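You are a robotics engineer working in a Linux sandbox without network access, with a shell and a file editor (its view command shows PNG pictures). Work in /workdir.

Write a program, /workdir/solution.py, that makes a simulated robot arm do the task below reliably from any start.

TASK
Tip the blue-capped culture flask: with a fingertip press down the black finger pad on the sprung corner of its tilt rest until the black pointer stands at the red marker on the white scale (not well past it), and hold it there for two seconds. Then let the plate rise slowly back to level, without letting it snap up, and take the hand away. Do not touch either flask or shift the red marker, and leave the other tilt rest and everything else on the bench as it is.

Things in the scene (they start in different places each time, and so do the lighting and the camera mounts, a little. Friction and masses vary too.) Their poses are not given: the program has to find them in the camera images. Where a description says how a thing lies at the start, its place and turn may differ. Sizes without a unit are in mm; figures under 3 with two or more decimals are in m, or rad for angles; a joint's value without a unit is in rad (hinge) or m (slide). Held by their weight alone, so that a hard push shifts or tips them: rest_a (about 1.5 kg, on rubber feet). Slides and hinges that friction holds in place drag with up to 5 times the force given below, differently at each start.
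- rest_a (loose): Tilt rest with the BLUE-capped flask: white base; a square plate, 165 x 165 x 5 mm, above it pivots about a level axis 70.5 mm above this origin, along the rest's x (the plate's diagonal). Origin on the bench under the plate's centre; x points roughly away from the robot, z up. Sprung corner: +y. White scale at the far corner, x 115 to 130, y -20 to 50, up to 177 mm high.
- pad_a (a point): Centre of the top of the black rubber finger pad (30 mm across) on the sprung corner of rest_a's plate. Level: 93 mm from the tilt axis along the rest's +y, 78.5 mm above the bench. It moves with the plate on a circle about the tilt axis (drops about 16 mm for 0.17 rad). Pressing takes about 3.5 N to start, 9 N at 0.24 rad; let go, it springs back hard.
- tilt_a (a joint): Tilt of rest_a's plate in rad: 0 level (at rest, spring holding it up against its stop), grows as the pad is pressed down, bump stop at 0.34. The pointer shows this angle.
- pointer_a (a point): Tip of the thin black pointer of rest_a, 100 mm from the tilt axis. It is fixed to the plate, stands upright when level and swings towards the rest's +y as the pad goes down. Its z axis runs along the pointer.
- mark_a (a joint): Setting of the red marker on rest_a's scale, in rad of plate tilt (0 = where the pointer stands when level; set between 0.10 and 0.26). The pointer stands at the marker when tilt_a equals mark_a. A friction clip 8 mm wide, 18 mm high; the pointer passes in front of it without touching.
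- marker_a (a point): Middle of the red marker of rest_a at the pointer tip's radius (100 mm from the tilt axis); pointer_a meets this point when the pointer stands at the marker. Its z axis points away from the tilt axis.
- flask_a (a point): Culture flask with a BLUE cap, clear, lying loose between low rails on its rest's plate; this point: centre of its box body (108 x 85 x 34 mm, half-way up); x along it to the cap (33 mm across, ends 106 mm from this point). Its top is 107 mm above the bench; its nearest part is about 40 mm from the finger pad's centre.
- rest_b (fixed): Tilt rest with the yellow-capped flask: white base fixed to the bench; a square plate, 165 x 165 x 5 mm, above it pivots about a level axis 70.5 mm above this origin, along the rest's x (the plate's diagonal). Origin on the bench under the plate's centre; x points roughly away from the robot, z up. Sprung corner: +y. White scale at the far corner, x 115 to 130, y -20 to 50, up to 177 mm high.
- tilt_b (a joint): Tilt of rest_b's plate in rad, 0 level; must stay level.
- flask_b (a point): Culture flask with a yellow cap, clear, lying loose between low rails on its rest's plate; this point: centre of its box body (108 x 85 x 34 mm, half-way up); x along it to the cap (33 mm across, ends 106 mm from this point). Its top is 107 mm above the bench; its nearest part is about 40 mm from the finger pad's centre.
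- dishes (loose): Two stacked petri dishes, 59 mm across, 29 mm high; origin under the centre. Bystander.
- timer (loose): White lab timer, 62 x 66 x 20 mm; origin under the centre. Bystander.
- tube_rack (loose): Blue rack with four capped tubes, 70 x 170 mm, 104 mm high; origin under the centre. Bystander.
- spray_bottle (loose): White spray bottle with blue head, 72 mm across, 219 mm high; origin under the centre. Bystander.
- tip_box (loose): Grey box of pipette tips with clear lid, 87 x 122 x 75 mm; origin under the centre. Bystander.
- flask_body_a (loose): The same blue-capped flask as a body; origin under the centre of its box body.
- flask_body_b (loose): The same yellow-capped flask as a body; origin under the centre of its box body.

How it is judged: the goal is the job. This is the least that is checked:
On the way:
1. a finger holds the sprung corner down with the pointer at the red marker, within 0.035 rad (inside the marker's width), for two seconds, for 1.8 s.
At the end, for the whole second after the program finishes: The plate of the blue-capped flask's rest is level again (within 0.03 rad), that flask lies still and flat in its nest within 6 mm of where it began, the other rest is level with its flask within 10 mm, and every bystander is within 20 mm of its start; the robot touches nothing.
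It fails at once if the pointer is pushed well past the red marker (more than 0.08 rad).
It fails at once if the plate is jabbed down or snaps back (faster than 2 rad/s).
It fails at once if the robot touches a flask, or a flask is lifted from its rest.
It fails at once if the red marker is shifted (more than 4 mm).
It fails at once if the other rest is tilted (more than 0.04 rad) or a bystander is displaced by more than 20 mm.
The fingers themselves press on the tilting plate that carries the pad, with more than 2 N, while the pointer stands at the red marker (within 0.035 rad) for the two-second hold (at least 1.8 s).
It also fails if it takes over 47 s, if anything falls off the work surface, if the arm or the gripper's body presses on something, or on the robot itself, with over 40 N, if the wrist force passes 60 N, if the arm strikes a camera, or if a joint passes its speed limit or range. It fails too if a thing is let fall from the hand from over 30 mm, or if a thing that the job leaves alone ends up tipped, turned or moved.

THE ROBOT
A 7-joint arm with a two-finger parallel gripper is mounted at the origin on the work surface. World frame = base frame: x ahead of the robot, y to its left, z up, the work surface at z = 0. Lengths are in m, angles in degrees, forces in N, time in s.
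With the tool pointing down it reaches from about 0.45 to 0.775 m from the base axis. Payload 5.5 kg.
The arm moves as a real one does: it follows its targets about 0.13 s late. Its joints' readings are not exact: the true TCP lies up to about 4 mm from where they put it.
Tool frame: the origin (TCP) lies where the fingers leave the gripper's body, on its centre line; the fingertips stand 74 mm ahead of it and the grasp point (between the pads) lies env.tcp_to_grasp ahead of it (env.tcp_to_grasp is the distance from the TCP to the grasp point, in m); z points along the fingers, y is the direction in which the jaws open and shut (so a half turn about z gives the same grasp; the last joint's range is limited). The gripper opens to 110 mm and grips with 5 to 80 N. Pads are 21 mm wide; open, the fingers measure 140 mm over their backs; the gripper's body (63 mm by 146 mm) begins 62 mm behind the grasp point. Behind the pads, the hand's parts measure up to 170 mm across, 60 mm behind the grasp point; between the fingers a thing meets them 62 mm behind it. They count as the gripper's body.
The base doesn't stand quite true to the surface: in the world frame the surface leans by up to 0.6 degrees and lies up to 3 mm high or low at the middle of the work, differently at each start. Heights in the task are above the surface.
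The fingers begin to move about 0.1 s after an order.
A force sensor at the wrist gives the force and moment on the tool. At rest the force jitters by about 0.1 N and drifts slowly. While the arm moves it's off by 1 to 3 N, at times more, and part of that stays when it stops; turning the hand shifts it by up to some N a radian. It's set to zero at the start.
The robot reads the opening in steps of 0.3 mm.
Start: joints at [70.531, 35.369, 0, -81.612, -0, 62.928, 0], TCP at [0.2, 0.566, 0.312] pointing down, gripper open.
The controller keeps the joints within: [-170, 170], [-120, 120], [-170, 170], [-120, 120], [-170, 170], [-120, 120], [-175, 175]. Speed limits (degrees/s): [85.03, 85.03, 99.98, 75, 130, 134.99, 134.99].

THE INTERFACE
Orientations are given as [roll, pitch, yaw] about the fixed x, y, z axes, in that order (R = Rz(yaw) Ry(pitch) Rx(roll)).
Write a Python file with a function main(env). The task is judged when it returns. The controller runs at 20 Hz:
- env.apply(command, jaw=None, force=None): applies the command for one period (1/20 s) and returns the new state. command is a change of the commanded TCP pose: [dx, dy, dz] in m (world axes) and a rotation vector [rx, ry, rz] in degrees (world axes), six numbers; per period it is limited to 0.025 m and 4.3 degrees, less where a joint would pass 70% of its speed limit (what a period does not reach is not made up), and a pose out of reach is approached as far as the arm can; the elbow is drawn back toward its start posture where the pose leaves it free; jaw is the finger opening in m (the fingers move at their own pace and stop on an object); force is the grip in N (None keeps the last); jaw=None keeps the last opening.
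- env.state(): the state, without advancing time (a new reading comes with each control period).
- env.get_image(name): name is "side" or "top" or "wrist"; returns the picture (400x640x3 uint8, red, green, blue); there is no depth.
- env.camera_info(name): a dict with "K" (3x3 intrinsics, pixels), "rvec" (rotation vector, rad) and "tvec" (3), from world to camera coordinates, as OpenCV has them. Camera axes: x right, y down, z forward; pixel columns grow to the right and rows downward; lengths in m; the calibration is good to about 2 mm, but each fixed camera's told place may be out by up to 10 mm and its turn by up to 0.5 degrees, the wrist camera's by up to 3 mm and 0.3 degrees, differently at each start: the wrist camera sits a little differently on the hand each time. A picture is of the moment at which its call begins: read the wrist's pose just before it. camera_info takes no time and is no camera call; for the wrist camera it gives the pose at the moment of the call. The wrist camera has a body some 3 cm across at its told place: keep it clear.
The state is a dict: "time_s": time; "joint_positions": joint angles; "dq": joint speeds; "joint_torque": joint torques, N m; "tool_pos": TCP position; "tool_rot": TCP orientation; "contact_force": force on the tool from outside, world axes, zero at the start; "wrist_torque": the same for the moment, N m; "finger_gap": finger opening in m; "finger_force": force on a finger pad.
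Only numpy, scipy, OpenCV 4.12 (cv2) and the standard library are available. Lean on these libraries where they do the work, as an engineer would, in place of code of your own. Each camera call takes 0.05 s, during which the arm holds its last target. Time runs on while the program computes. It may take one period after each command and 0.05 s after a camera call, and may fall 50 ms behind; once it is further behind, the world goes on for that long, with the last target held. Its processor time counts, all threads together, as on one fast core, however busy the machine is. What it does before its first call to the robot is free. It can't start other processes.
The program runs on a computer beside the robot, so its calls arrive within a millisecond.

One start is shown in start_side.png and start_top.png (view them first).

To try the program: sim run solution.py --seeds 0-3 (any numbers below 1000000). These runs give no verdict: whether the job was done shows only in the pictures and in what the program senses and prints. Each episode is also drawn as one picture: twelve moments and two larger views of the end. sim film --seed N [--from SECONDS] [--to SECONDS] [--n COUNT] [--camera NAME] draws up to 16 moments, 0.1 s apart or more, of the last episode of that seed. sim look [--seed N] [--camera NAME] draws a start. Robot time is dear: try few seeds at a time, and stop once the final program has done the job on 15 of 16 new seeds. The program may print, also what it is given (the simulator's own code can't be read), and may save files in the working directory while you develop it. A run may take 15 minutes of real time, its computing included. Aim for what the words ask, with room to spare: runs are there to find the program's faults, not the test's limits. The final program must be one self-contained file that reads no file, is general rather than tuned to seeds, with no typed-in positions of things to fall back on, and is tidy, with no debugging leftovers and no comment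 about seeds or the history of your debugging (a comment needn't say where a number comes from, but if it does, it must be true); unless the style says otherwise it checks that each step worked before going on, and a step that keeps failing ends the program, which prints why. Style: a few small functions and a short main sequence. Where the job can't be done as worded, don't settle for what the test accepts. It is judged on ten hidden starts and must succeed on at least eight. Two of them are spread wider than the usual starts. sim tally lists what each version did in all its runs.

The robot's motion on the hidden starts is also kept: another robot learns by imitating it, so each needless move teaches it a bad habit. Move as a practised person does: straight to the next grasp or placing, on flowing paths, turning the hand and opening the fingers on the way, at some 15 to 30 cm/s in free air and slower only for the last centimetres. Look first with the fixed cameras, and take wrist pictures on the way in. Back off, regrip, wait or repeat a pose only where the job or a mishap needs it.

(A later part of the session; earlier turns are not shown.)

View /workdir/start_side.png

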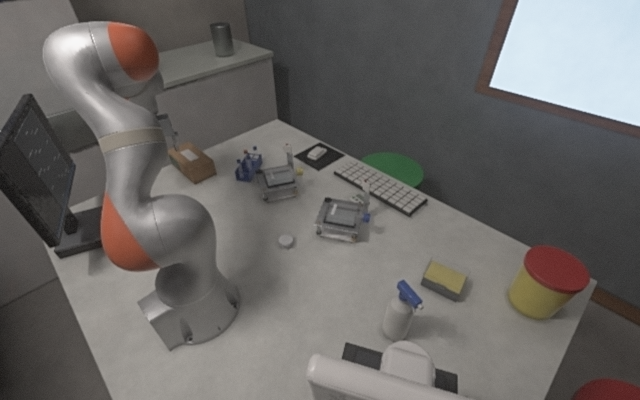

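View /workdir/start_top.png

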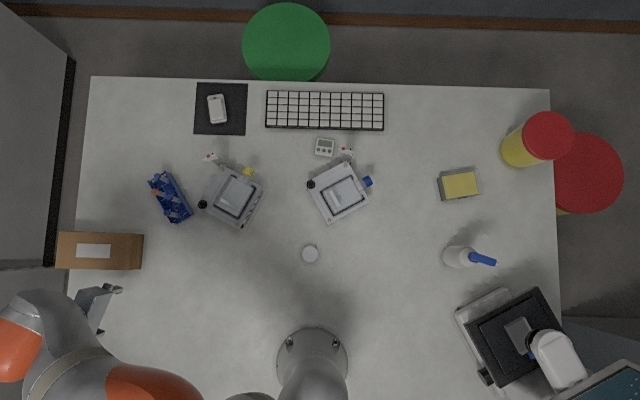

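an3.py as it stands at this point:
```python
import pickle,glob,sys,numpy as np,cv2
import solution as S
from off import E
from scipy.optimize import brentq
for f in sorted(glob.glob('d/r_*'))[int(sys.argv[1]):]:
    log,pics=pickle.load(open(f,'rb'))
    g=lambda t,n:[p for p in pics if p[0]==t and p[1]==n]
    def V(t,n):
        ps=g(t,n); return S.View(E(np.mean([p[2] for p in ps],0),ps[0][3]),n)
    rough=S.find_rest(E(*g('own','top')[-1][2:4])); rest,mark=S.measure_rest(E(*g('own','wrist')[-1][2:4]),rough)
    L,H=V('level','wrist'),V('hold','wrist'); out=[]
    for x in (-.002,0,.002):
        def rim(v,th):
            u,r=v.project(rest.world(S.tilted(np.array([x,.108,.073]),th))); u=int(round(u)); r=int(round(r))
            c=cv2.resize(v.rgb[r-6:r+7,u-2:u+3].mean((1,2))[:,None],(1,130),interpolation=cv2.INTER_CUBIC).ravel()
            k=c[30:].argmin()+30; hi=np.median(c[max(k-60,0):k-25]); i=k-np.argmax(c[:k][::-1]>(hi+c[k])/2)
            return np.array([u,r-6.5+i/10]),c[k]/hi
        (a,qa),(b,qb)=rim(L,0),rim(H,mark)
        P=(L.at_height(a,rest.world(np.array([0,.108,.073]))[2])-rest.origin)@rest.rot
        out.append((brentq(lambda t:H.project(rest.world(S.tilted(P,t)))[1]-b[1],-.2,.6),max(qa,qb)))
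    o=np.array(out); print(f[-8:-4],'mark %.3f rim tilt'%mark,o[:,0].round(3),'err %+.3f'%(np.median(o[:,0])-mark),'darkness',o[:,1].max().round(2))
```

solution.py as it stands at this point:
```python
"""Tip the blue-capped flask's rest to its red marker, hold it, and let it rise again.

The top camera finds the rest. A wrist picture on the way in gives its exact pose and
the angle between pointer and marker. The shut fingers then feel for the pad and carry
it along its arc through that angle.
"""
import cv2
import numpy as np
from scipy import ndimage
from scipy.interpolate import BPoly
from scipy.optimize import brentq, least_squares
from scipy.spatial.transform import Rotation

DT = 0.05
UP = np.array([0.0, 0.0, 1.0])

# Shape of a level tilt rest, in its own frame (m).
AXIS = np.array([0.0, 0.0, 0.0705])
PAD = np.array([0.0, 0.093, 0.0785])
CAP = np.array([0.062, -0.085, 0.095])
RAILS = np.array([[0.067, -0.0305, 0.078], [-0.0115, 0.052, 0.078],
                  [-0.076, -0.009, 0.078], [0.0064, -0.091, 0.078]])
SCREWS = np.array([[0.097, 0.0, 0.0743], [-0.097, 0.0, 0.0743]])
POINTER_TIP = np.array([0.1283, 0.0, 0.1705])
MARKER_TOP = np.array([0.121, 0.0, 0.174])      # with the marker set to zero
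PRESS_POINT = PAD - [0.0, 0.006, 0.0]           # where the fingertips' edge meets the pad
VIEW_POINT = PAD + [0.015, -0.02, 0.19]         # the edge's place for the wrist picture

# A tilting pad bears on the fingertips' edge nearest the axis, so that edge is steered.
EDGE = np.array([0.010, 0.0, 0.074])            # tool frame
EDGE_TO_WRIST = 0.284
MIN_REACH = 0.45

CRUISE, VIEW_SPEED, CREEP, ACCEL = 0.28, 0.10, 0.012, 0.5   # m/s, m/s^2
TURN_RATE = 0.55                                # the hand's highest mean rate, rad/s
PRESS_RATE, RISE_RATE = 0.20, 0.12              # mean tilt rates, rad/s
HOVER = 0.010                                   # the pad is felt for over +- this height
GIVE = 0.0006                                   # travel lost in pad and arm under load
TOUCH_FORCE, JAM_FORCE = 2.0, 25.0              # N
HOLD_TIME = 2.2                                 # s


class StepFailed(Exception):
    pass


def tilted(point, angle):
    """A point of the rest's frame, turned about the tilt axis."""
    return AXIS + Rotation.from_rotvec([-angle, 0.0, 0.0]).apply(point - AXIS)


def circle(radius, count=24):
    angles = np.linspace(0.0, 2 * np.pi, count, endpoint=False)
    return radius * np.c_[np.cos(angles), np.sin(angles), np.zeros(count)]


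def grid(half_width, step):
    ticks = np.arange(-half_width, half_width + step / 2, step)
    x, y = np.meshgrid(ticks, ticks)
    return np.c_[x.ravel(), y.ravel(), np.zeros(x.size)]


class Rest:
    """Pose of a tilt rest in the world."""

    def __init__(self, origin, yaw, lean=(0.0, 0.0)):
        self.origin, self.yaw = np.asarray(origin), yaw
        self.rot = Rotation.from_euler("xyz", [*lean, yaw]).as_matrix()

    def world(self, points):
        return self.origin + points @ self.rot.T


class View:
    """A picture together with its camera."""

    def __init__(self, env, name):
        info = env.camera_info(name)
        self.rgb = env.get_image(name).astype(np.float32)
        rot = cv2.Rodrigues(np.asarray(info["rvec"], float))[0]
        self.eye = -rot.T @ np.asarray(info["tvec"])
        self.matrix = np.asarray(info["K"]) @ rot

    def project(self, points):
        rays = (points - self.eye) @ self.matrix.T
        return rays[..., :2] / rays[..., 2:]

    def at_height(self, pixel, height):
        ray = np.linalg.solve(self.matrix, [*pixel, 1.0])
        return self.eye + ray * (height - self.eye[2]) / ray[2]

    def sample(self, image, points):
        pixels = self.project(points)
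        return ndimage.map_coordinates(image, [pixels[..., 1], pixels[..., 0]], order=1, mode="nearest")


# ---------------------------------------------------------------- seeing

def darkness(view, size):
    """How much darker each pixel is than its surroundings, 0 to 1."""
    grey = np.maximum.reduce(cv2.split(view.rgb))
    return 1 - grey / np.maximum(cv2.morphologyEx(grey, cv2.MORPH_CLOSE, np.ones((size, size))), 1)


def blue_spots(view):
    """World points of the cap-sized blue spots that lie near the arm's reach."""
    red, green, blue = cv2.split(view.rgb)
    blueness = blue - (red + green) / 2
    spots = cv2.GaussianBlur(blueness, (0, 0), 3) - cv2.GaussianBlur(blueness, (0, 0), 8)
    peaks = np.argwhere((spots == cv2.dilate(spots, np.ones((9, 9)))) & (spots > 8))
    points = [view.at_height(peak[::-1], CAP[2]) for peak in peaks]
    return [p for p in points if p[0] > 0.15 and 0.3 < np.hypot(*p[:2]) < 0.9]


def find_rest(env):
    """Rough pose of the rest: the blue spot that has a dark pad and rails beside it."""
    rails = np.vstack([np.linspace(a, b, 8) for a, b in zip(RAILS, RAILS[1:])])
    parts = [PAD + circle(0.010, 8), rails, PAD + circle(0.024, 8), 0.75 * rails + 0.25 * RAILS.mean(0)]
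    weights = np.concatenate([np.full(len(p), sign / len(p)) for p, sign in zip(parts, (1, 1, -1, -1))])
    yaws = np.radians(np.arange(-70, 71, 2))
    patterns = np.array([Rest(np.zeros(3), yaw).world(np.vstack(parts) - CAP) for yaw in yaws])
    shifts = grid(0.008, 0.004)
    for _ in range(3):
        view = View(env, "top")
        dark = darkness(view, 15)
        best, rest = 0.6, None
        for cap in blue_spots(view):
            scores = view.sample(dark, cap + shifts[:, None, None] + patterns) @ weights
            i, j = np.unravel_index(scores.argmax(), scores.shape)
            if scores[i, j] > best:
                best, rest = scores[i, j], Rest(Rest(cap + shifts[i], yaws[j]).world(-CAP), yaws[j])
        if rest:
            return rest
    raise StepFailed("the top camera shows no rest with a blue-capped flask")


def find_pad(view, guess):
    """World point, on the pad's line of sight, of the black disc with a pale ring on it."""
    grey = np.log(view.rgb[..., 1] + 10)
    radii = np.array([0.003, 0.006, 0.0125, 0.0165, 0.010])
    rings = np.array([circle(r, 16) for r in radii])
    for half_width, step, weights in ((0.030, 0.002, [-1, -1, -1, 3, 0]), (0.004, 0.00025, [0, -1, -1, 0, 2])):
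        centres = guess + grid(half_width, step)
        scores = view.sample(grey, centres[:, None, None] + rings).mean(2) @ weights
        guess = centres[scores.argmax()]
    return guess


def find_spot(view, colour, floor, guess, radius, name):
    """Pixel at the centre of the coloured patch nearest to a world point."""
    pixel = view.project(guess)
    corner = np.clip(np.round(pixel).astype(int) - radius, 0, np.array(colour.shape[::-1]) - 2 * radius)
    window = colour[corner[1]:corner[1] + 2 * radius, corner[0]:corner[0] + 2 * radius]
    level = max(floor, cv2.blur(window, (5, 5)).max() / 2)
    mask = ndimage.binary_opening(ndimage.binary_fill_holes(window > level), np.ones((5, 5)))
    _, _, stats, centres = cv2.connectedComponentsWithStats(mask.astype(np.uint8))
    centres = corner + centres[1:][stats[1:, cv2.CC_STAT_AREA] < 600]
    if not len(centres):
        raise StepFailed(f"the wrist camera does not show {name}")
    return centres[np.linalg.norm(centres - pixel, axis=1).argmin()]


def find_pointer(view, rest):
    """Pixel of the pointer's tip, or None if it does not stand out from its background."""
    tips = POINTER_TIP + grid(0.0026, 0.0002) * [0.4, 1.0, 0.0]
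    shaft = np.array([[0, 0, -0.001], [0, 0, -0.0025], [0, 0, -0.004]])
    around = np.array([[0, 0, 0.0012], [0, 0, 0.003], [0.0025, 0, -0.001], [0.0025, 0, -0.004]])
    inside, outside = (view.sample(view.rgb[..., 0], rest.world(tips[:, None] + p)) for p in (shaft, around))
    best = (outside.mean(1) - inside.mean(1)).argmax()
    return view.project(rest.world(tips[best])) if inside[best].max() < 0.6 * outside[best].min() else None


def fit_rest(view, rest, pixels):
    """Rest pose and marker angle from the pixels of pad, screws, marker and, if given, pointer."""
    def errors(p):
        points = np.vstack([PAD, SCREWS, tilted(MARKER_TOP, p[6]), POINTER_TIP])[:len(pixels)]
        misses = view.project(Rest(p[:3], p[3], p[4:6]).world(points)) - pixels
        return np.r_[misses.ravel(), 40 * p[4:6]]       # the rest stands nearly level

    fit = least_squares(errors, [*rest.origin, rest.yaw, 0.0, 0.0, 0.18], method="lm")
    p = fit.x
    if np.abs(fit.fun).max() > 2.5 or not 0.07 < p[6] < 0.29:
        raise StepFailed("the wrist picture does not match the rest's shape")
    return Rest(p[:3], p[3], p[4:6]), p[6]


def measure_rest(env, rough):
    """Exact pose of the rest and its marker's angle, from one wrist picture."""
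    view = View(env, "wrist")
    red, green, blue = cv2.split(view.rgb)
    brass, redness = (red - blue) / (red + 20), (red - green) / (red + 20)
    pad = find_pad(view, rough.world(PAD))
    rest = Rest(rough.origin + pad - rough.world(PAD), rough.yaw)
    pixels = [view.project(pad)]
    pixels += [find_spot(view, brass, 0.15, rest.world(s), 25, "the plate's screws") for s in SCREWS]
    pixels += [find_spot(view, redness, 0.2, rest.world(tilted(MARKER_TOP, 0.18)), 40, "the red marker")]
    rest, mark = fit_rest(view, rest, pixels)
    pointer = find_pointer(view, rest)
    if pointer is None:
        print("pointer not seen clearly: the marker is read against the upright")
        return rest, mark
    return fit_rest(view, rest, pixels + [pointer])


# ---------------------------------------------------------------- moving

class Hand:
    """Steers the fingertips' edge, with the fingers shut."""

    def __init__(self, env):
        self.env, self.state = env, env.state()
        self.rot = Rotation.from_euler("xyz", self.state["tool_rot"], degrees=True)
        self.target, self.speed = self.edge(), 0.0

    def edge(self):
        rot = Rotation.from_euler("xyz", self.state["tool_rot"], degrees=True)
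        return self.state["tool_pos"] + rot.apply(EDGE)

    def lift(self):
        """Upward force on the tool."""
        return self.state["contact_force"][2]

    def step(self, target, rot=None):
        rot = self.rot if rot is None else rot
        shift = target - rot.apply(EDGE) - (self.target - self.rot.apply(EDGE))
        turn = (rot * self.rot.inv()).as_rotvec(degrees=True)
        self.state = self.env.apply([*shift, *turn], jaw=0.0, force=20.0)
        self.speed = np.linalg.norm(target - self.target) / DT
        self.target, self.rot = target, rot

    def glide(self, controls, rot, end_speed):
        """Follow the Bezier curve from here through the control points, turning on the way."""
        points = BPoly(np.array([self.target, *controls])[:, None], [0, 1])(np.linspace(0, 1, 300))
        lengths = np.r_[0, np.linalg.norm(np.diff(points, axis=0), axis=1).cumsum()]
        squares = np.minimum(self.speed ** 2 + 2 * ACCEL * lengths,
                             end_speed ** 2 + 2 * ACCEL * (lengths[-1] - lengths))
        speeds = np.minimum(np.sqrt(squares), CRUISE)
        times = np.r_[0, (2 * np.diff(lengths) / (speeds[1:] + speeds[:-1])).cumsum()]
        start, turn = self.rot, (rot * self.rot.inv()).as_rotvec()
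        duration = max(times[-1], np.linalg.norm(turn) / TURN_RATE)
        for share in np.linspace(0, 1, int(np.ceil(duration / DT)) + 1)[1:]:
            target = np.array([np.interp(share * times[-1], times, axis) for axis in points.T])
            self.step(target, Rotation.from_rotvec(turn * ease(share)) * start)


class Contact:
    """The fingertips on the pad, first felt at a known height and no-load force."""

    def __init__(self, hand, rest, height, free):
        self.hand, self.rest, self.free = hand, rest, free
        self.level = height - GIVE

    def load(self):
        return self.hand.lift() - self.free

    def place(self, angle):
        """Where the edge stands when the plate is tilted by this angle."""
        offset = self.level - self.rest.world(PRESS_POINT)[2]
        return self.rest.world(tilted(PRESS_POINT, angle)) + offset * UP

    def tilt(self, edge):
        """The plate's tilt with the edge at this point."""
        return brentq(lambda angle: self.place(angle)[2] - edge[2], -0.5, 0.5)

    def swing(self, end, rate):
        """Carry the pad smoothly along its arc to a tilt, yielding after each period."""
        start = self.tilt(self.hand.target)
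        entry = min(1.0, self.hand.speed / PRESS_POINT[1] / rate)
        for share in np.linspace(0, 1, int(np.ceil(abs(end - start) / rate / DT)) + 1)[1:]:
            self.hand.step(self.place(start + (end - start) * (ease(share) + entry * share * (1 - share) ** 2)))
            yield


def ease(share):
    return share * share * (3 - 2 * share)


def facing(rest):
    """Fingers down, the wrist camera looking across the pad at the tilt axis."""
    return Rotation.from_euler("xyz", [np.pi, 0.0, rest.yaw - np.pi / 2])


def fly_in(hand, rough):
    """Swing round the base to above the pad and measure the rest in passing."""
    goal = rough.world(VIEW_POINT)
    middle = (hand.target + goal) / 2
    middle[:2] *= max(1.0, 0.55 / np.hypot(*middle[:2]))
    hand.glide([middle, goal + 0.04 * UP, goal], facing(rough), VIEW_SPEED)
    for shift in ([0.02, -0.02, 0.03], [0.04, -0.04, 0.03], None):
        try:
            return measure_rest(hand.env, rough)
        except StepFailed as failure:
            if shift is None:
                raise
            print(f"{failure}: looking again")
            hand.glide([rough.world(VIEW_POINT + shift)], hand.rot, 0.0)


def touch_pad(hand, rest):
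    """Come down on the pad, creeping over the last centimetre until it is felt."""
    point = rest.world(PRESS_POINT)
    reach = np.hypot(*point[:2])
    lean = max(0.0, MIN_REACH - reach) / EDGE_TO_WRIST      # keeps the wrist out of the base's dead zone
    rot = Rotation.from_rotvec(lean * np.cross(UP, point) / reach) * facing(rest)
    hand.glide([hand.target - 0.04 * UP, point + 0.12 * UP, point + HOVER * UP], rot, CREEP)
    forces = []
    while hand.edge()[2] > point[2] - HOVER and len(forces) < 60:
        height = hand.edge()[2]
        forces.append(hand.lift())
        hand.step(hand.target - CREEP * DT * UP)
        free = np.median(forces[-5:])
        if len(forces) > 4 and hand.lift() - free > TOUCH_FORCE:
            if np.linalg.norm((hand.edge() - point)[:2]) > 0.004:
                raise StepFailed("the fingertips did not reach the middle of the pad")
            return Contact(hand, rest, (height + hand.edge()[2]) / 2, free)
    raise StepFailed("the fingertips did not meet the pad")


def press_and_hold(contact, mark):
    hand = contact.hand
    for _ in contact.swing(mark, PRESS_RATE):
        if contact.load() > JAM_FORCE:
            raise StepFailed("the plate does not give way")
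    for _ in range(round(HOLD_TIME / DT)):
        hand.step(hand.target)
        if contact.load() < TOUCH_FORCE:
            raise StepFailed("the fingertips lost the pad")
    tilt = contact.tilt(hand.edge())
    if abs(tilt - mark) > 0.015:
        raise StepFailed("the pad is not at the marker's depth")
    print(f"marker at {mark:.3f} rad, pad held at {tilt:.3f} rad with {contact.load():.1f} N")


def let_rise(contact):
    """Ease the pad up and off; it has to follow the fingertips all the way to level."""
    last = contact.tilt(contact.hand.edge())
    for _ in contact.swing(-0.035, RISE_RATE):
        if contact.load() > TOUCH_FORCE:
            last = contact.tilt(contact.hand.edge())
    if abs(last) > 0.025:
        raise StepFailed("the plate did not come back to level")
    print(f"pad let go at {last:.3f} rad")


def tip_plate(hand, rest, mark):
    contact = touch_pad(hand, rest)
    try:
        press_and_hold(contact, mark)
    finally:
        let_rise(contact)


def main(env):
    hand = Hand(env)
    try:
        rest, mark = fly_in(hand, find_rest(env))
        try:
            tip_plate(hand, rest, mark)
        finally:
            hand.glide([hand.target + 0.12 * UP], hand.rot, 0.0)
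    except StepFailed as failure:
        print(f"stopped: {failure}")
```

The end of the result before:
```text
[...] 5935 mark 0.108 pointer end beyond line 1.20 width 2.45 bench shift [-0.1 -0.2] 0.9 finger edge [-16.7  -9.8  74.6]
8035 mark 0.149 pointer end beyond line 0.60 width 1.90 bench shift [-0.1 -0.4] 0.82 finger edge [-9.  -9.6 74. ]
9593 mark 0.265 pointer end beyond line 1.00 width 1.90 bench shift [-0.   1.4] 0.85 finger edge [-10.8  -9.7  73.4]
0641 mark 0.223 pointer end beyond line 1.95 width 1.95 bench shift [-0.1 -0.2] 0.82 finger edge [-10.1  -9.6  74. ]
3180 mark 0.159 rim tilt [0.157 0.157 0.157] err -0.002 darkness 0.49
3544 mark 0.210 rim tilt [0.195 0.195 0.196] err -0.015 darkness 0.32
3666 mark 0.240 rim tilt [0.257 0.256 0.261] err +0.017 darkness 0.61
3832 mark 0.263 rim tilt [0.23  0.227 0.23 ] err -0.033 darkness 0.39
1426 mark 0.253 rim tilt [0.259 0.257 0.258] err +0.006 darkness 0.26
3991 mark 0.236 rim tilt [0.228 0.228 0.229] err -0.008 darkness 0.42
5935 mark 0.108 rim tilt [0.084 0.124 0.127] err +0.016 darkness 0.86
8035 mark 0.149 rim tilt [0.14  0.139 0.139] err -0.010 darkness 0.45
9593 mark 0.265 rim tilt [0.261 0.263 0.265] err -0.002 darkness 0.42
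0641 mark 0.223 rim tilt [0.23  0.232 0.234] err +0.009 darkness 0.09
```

```bash
cd /workdir; sed -i 's/not 0.07 < p\[6\] < 0.29/not 0.05 < p[6] < 0.31/' solution.py
cat solution.py > dev.py; cat >> dev.py <<'E'
MIN_REACH=0.48
_mm=measure_rest; N=[0]
def measure_rest(e,r):
    N[0]+=1
    if N[0]<3: raise StepFailed('forced')
    return _mm(e,r)
def find_pointer(v,r): return None
E
cat wrap.txt >> dev.py; sim run dev.py --seeds 1; python3 an.py -1 2>/dev/null; python3 an3.py -1; sed -n '1,45p;195,400p' solution.py
```

```text
seed 1: ran (15.9 s)
  peaks (forces smoothed over 0.04 s; joint_speed as a share of its limit): {'wrist_N': 8.3, 'joint_speed': 0.5}
  printed:
    forced: looking again
    forced: looking again
    pointer not seen clearly: the marker is read against the upright
    marker at 0.169 rad, pad held at 0.168 rad with 8.2 N
    pad let go at -0.003 rad
    1799223422122
seed 1 drawn, picture: /workdir/pics/film_16_1.png
1 run
2122 mark 0.183 (no ptr 0.169) res 0.3 | side tilt 0.152 (area 75/72) end -0.020 | WRIST tilt 0.165 (cc 0.75) err -0.018 | ref marker x 122.0 y 18.4 cam y 43.1 | lean [-0.004  0.013] top err [  9. -12.   4.] r 0.427
"""Tip the blue-capped flask's rest to its red marker, hold it, and let it rise again.

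The top camera finds the rest. A wrist picture on the way in gives its exact pose and
the angle between pointer and marker. The shut fingers then feel for the pad and carry
it along its arc through that angle.
"""
import cv2
import numpy as np
from scipy import ndimage
from scipy.interpolate import BPoly
from scipy.optimize import brentq, least_squares
from scipy.spatial.transform import Rotation

DT = 0.05
UP = np.array([0.0, 0.0, 1.0])

# Shape of a level tilt rest, in its own frame (m).
AXIS = np.array([0.0, 0.0, 0.0705])
PAD = np.array([0.0, 0.093, 0.0785])
CAP = np.array([0.062, -0.085, 0.095])
RAILS = np.array([[0.067, -0.0305, 0.078], [-0.0115, 0.052, 0.078],
                  [-0.076, -0.009, 0.078], [0.0064, -0.091, 0.078]])
SCREWS = np.array([[0.097, 0.0, 0.0743], [-0.097, 0.0, 0.0743]])
POINTER_TIP = np.array([0.1283, 0.0, 0.1705])
MARKER_TOP = np.array([0.121, 0.0, 0.174])      # with the marker set to zero
PRESS_POINT = PAD - [0.0, 0.006, 0.0]           # where the fingertips' edge meets the pad
VIEW_POINT = PAD + [0.015, -0.02, 0.19]         # the edge's place for the wrist picture

# A tilting pad bears on the fingertips' edge nearest the axis, so that edge is steered.
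EDGE = np.array([0.010, 0.0, 0.074])            # tool frame
EDGE_TO_WRIST = 0.284
MIN_REACH = 0.45

CRUISE, VIEW_SPEED, CREEP, ACCEL = 0.28, 0.10, 0.012, 0.5   # m/s, m/s^2
TURN_RATE = 0.55                                # the hand's highest mean rate, rad/s
PRESS_RATE, RISE_RATE = 0.20, 0.12              # mean tilt rates, rad/s
HOVER = 0.010                                   # the pad is felt for over +- this height
GIVE = 0.0006                                   # travel lost in pad and arm under load
TOUCH_FORCE, JAM_FORCE = 2.0, 25.0              # N
HOLD_TIME = 2.2                                 # s


class StepFailed(Exception):
    pass

    pixels += [find_spot(view, brass, 0.15, rest.world(s), 25, "the plate's screws") for s in SCREWS]
    pixels += [find_spot(view, redness, 0.2, rest.world(tilted(MARKER_TOP, 0.18)), 40, "the red marker")]
    rest, mark = fit_rest(view, rest, pixels)
    pointer = find_pointer(view, rest)
    if pointer is None:
        print("pointer not seen clearly: the marker is read against the upright")
        return rest, mark
    return fit_rest(view, rest, pixels + [pointer])


# ---------------------------------------------------------------- moving

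class Hand:
    """Steers the fingertips' edge, with the fingers shut."""

    def __init__(self, env):
        self.env, self.state = env, env.state()
        self.rot = Rotation.from_euler("xyz", self.state["tool_rot"], degrees=True)
        self.target, self.speed = self.edge(), 0.0

    def edge(self):
        rot = Rotation.from_euler("xyz", self.state["tool_rot"], degrees=True)
        return self.state["tool_pos"] + rot.apply(EDGE)

    def lift(self):
        """Upward force on the tool."""
        return self.state["contact_force"][2]

    def step(self, target, rot=None):
        rot = self.rot if rot is None else rot
        shift = target - rot.apply(EDGE) - (self.target - self.rot.apply(EDGE))
        turn = (rot * self.rot.inv()).as_rotvec(degrees=True)
        self.state = self.env.apply([*shift, *turn], jaw=0.0, force=20.0)
        self.speed = np.linalg.norm(target - self.target) / DT
        self.target, self.rot = target, rot

    def glide(self, controls, rot, end_speed):
        """Follow the Bezier curve from here through the control points, turning on the way."""
        points = BPoly(np.array([self.target, *controls])[:, None], [0, 1])(np.linspace(0, 1, 300))
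        lengths = np.r_[0, np.linalg.norm(np.diff(points, axis=0), axis=1).cumsum()]
        squares = np.minimum(self.speed ** 2 + 2 * ACCEL * lengths,
                             end_speed ** 2 + 2 * ACCEL * (lengths[-1] - lengths))
        speeds = np.minimum(np.sqrt(squares), CRUISE)
        times = np.r_[0, (2 * np.diff(lengths) / (speeds[1:] + speeds[:-1])).cumsum()]
        start, turn = self.rot, (rot * self.rot.inv()).as_rotvec()
        duration = max(times[-1], np.linalg.norm(turn) / TURN_RATE)
        for share in np.linspace(0, 1, int(np.ceil(duration / DT)) + 1)[1:]:
            target = np.array([np.interp(share * times[-1], times, axis) for axis in points.T])
            self.step(target, Rotation.from_rotvec(turn * ease(share)) * start)


class Contact:
    """The fingertips on the pad, first felt at a known height and no-load force."""

    def __init__(self, hand, rest, height, free):
        self.hand, self.rest, self.free = hand, rest, free
        self.level = height - GIVE

    def load(self):
        return self.hand.lift() - self.free

    def place(self, angle):
        """Where the edge stands when the plate is tilted by this angle."""
        offset = self.level - self.rest.world(PRESS_POINT)[2]
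        return self.rest.world(tilted(PRESS_POINT, angle)) + offset * UP

    def tilt(self, edge):
        """The plate's tilt with the edge at this point."""
        return brentq(lambda angle: self.place(angle)[2] - edge[2], -0.5, 0.5)

    def swing(self, end, rate):
        """Carry the pad smoothly along its arc to a tilt, yielding after each period."""
        start = self.tilt(self.hand.target)
        entry = min(1.0, self.hand.speed / PRESS_POINT[1] / rate)
        for share in np.linspace(0, 1, int(np.ceil(abs(end - start) / rate / DT)) + 1)[1:]:
            self.hand.step(self.place(start + (end - start) * (ease(share) + entry * share * (1 - share) ** 2)))
            yield


def ease(share):
    return share * share * (3 - 2 * share)


def facing(rest):
    """Fingers down, the wrist camera looking across the pad at the tilt axis."""
    return Rotation.from_euler("xyz", [np.pi, 0.0, rest.yaw - np.pi / 2])


def fly_in(hand, rough):
    """Swing round the base to above the pad and measure the rest in passing."""
    goal = rough.world(VIEW_POINT)
    middle = (hand.target + goal) / 2
    middle[:2] *= max(1.0, 0.55 / np.hypot(*middle[:2]))
    hand.glide([middle, goal + 0.04 * UP, goal], facing(rough), VIEW_SPEED)
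    for shift in ([0.02, -0.02, 0.03], [0.04, -0.04, 0.03], None):
        try:
            return measure_rest(hand.env, rough)
        except StepFailed as failure:
            if shift is None:
                raise
            print(f"{failure}: looking again")
            hand.glide([rough.world(VIEW_POINT + shift)], hand.rot, 0.0)


def touch_pad(hand, rest):
    """Come down on the pad, creeping over the last centimetre until it is felt."""
    point = rest.world(PRESS_POINT)
    reach = np.hypot(*point[:2])
    lean = max(0.0, MIN_REACH - reach) / EDGE_TO_WRIST      # keeps the wrist out of the base's dead zone
    rot = Rotation.from_rotvec(lean * np.cross(UP, point) / reach) * facing(rest)
    hand.glide([hand.target - 0.04 * UP, point + 0.12 * UP, point + HOVER * UP], rot, CREEP)
    forces = []
    while hand.edge()[2] > point[2] - HOVER and len(forces) < 60:
        height = hand.edge()[2]
        forces.append(hand.lift())
        hand.step(hand.target - CREEP * DT * UP)
        free = np.median(forces[-5:])
        if len(forces) > 4 and hand.lift() - free > TOUCH_FORCE:
            if np.linalg.norm((hand.edge() - point)[:2]) > 0.004:
                raise StepFailed("the fingertips did not reach the middle of the pad")
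            return Contact(hand, rest, (height + hand.edge()[2]) / 2, free)
    raise StepFailed("the fingertips did not meet the pad")


def press_and_hold(contact, mark):
    hand = contact.hand
    for _ in contact.swing(mark, PRESS_RATE):
        if contact.load() > JAM_FORCE:
            raise StepFailed("the plate does not give way")
    for _ in range(round(HOLD_TIME / DT)):
        hand.step(hand.target)
        if contact.load() < TOUCH_FORCE:
            raise StepFailed("the fingertips lost the pad")
    tilt = contact.tilt(hand.edge())
    if abs(tilt - mark) > 0.015:
        raise StepFailed("the pad is not at the marker's depth")
    print(f"marker at {mark:.3f} rad, pad held at {tilt:.3f} rad with {contact.load():.1f} N")


def let_rise(contact):
    """Ease the pad up and off; it has to follow the fingertips all the way to level."""
    last = contact.tilt(contact.hand.edge())
    for _ in contact.swing(-0.035, RISE_RATE):
        if contact.load() > TOUCH_FORCE:
            last = contact.tilt(contact.hand.edge())
    if abs(last) > 0.025:
        raise StepFailed("the plate did not come back to level")
    print(f"pad let go at {last:.3f} rad")


def tip_plate(hand, rest, mark):
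    contact = touch_pad(hand, rest)
    try:
        press_and_hold(contact, mark)
    finally:
        let_rise(contact)


def main(env):
    hand = Hand(env)
    try:
        rest, mark = fly_in(hand, find_rest(env))
        try:
            tip_plate(hand, rest, mark)
        finally:
            hand.glide([hand.target + 0.12 * UP], hand.rot, 0.0)
    except StepFailed as failure:
        print(f"stopped: {failure}")
Traceback (most recent call last):
  File "/workdir/an3.py", line 20, in <module>
    out.append((brentq(lambda t:H.project(rest.world(S.tilted(P,t)))[1]-b[1],-.2,.6),max(qa,qb)))
                ~~~~~~^^^^^^^^^^^^^^^^^^^^^^^^^^^^^^^^^^^^^^^^^^^^^^^^^^^^^^^^^^^^^^
ValueError: f(a) and f(b) must have different signs
```

```bash
cd /workdir; sim run solution.py --seeds 1000-1007 | grep -v "drawn\|printed"
```

```text
seed 1000: ran (12.41 s, 0.06 s of it while the program computed)
  peaks (forces smoothed over 0.04 s; joint_speed as a share of its limit): {'wrist_N': 8.1, 'joint_speed': 0.33}
    marker at 0.151 rad, pad held at 0.149 rad with 7.6 N
    pad let go at -0.008 rad
seed 1001: ran (10.7 s, 0.05 s of it while the program computed)
  peaks (forces smoothed over 0.04 s; joint_speed as a share of its limit): {'wrist_N': 7.69, 'joint_speed': 0.41}
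    marker at 0.134 rad, pad held at 0.132 rad with 7.4 N
    pad let go at -0.001 rad
seed 1002: ran (11.72 s, 0.07 s of it while the program computed)
  peaks (forces smoothed over 0.04 s; joint_speed as a share of its limit): {'wrist_N': 7.26, 'joint_speed': 0.35}
    marker at 0.111 rad, pad held at 0.110 rad with 6.9 N
    pad let go at -0.003 rad
seed 1003: ran (10.8 s, 0.05 s of it while the program computed)
  peaks (forces smoothed over 0.04 s; joint_speed as a share of its limit): {'wrist_N': 7.06, 'joint_speed': 0.35}
    pointer not seen clearly: the marker is read against the upright
    marker at 0.117 rad, pad held at 0.115 rad with 7.2 N
    pad let go at 0.003 rad
seed 1004: ran (12.61 s, 0.06 s of it while the program computed)
  peaks (forces smoothed over 0.04 s; joint_speed as a share of its limit): {'wrist_N': 11.03, 'joint_speed': 0.31}
    marker at 0.258 rad, pad held at 0.254 rad with 10.4 N
    pad let go at -0.001 rad
seed 1005: ran (12.35 s)
  peaks (forces smoothed over 0.04 s; joint_speed as a share of its limit): {'wrist_N': 10.51, 'joint_speed': 0.36}
    marker at 0.255 rad, pad held at 0.253 rad with 10.3 N
    pad let go at -0.007 rad
seed 1006: ran (11.7 s)
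  peaks (forces smoothed over 0.04 s; joint_speed as a share of its limit): {'wrist_N': 6.62, 'joint_speed': 0.34}
    marker at 0.111 rad, pad held at 0.109 rad with 6.6 N
    pad let go at -0.004 rad
seed 1007: ran (13.55 s)
  peaks (forces smoothed over 0.04 s; joint_speed as a share of its limit): {'wrist_N': 10.22, 'joint_speed': 0.34}
    marker at 0.242 rad, pad held at 0.240 rad with 10.0 N
    pad let go at -0.006 rad
8 run
```

```bash
cd /workdir; sim film --seed 1003 --camera wrist --from 1.7 --to 2.8 --n 12; sim film --seed 1004 --camera side --from 2 --to 12.6 --n 12; ls -t pics | head -4
```

```text
picture: /workdir/pics/part_0_1003.png
picture: /workdir/pics/part_1_1004.png
part_1_1004.png
part_0_1003.png
film_24_1007.png
film_24_1006.png
```

View /workdir/pics/part_0_1003.png

View /workdir/pics/film_24_1004.png

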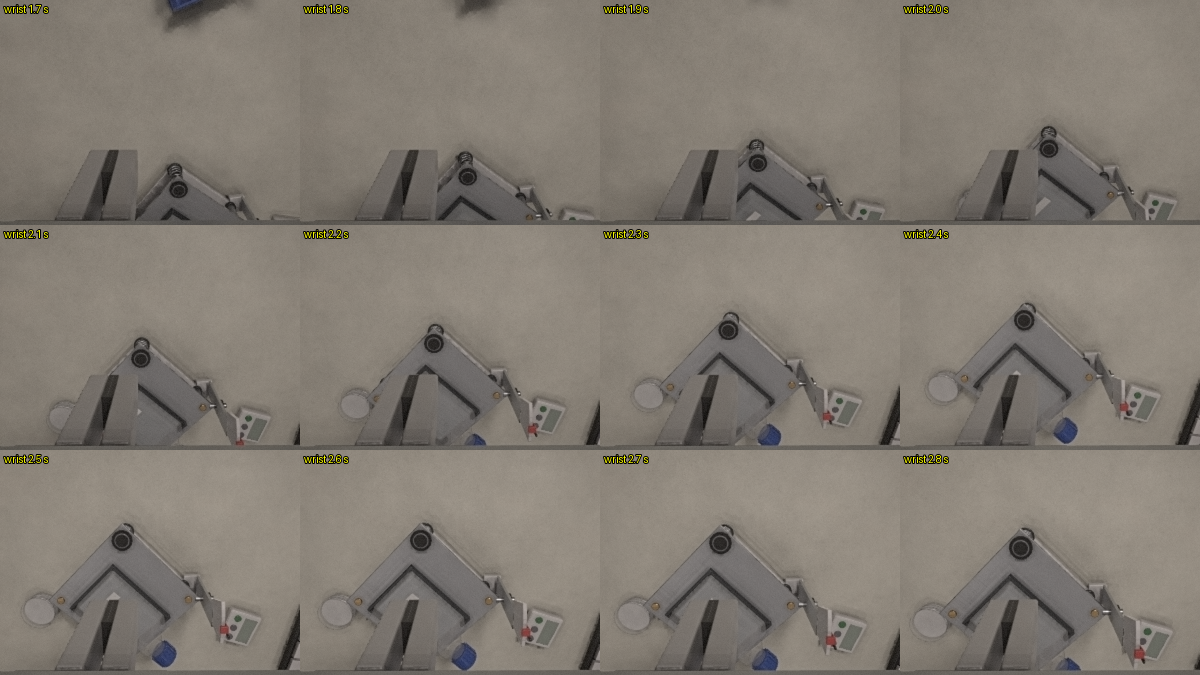

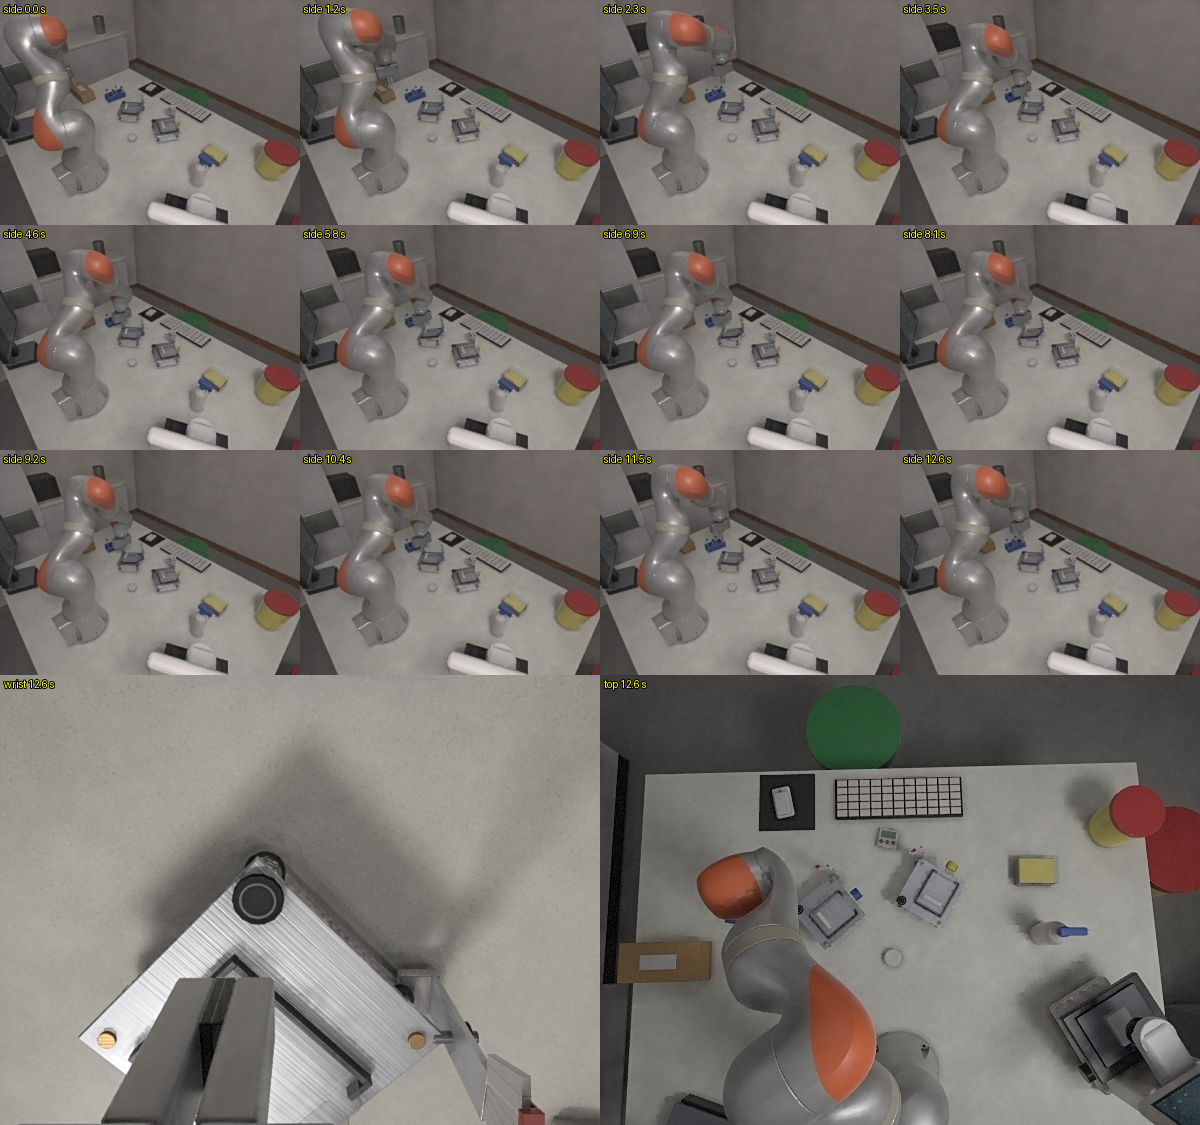

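```bash
cd /workdir; sim run solution.py --seeds 1008-1015 | grep -v "drawn\|printed"; cat solution.py wrap.txt > dev.py; sim run dev.py --seeds 1003 | grep -v "drawn\|printed"; python3 an.py -1 2>/dev/null; python3 an2.py -1; python3 an3.py -1; sim tally; python3 -c "
import cv2,numpy as np
im=[cv2.resize(cv2.imread(f)[675:],(600,225)) for s in range(1000,1016) for f in sorted(__import__('glob').glob(f'pics/film_*_{s}.png'))[:1]]
im+= [im[0]*0]*2
cv2.imwrite('d/z.png',np.vstack([np.hstack(im[i:i+3]) for i in range(0,18,3)]))"
```

View /workdir/d/z.png

```text
seed 1008: ran (13.3 s, 0.05 s of it while the program computed)
  peaks (forces smoothed over 0.04 s; joint_speed as a share of its limit): {'wrist_N': 10.16, 'joint_speed': 0.42}
    marker at 0.248 rad, pad held at 0.246 rad with 9.9 N
    pad let go at -0.006 rad
seed 1009: ran (11.56 s, 0.06 s of it while the program computed)
  peaks (forces smoothed over 0.04 s; joint_speed as a share of its limit): {'wrist_N': 9.9, 'joint_speed': 0.3}
    marker at 0.208 rad, pad held at 0.206 rad with 9.5 N
    pad let go at -0.002 rad
seed 1010: ran (13.1 s)
  peaks (forces smoothed over 0.04 s; joint_speed as a share of its limit): {'wrist_N': 10.23, 'joint_speed': 0.4}
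    marker at 0.240 rad, pad held at 0.238 rad with 9.6 N
    pad let go at -0.005 rad
seed 1011: ran (13.5 s, 0.05 s of it while the program computed)
  peaks (forces smoothed over 0.04 s; joint_speed as a share of its limit): {'wrist_N': 9.84, 'joint_speed': 0.37}
    marker at 0.225 rad, pad held at 0.223 rad with 9.7 N
    pad let go at -0.004 rad
seed 1012: ran (11.35 s, 0.05 s of it while the program computed)
  peaks (forces smoothed over 0.04 s; joint_speed as a share of its limit): {'wrist_N': 8.73, 'joint_speed': 0.43}
    marker at 0.183 rad, pad held at 0.181 rad with 8.4 N
    pad let go at 0.001 rad
seed 1013: ran (12.5 s)
  peaks (forces smoothed over 0.04 s; joint_speed as a share of its limit): {'wrist_N': 10.17, 'joint_speed': 0.33}
    marker at 0.239 rad, pad held at 0.238 rad with 9.7 N
    pad let go at 0.001 rad
seed 1014: ran (11.85 s, 0.05 s of it while the program computed)
  peaks (forces smoothed over 0.04 s; joint_speed as a share of its limit): {'wrist_N': 7.77, 'joint_speed': 0.42}
    marker at 0.131 rad, pad held at 0.130 rad with 7.3 N
    pad let go at -0.006 rad
seed 1015: ran (13.12 s, 0.07 s of it while the program computed)
  peaks (forces smoothed over 0.04 s; joint_speed as a share of its limit): {'wrist_N': 10.1, 'joint_speed': 0.36}
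    marker at 0.217 rad, pad held at 0.216 rad with 9.7 N
    pad let go at -0.009 rad
8 run
seed 1003: ran (13.5 s)
  peaks (forces smoothed over 0.04 s; joint_speed as a share of its limit): {'wrist_N': 7.17, 'joint_speed': 0.41}
    pointer not seen clearly: the marker is read against the upright
    marker at 0.117 rad, pad held at 0.115 rad with 6.9 N
    pad let go at -0.005 rad
    1799223495018
1 run
pointer not seen clearly: the marker is read against the upright
5018 mark 0.117 (no ptr 0.117) res 0.2 | side tilt 0.118 (area 76/75) end 0.000 | WRIST tilt 0.123 (cc 0.70) err +0.006 | ref marker x 122.4 y 11.5 cam y 40.0 | lean [-0.004  0.004] top err [-1. -1.  2.] r 0.505
pointer not seen clearly: the marker is read against the upright
5018 mark 0.117 pointer end beyond line 1.45 width 2.00 bench shift [-0.  -0.2] 0.9 finger edge [-9.8 -9.6 74. ]
pointer not seen clearly: the marker is read against the upright
5018 mark 0.117 rim tilt [0.125 0.125 0.127] err +0.009 darkness 0.43
version 1, probe.py: 1 runs, on seeds 0; peak wrist force 0 N, highest fall 0 mm, largest shift of a thing to be left alone 0 mm
version 2, survey.py: 1 runs, on seeds 0; peak wrist force 3 N, highest fall 0 mm, largest shift of a thing to be left alone 0 mm
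version 3, survey.py: 1 runs, on seeds 0; peak wrist force 2 N, highest fall 0 mm, largest shift of a thing to be left alone 0 mm
version 4, dev.py: 2 runs, on seeds 0-1; peak wrist force 9 N, highest fall 0 mm, largest shift of a thing to be left alone 0 mm
version 5, dev.py: 4 runs, on seeds 2-5; peak wrist force 10 N, highest fall 0 mm, largest shift of a thing to be left alone 2 mm
version 6, dev.py: 6 runs, on seeds 10,20,30,134,142,213; peak wrist force 11 N, highest fall 0 mm, largest shift of a thing to be left alone 2 mm
version 7, dev.py: 1 runs, on seeds 1; peak wrist force 8 N, highest fall 0 mm, largest shift of a thing to be left alone 0 mm
version 8, solution.py as it stands: 16 runs, on seeds 1000-1015; peak wrist force 11 N, highest fall 0 mm, largest shift of a thing to be left alone 2 mm
version 9, dev.py: 1 runs, on seeds 1003; peak wrist force 7 N, highest fall 0 mm, largest shift of a thing to be left alone 0 mm
```

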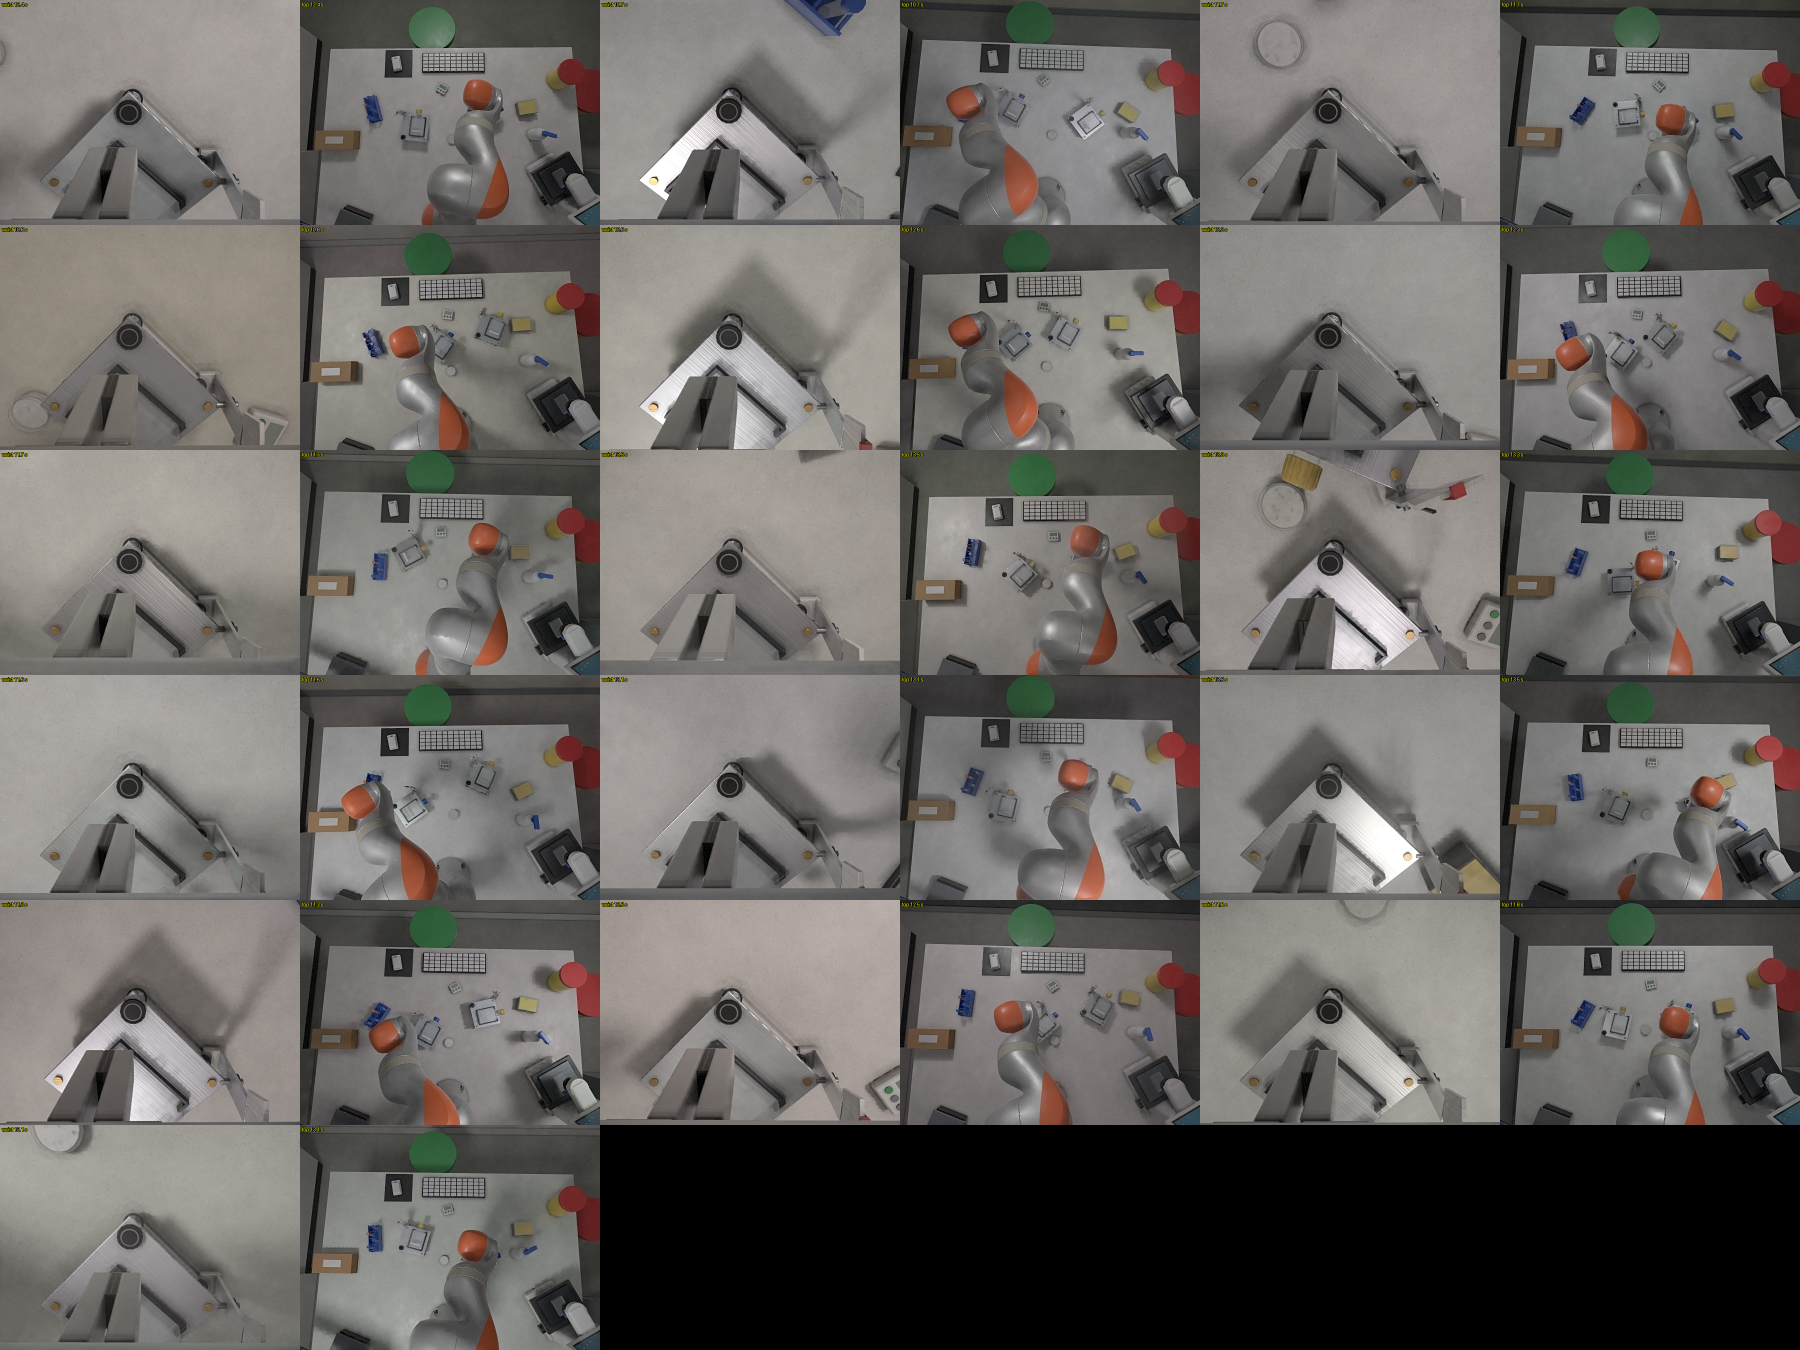

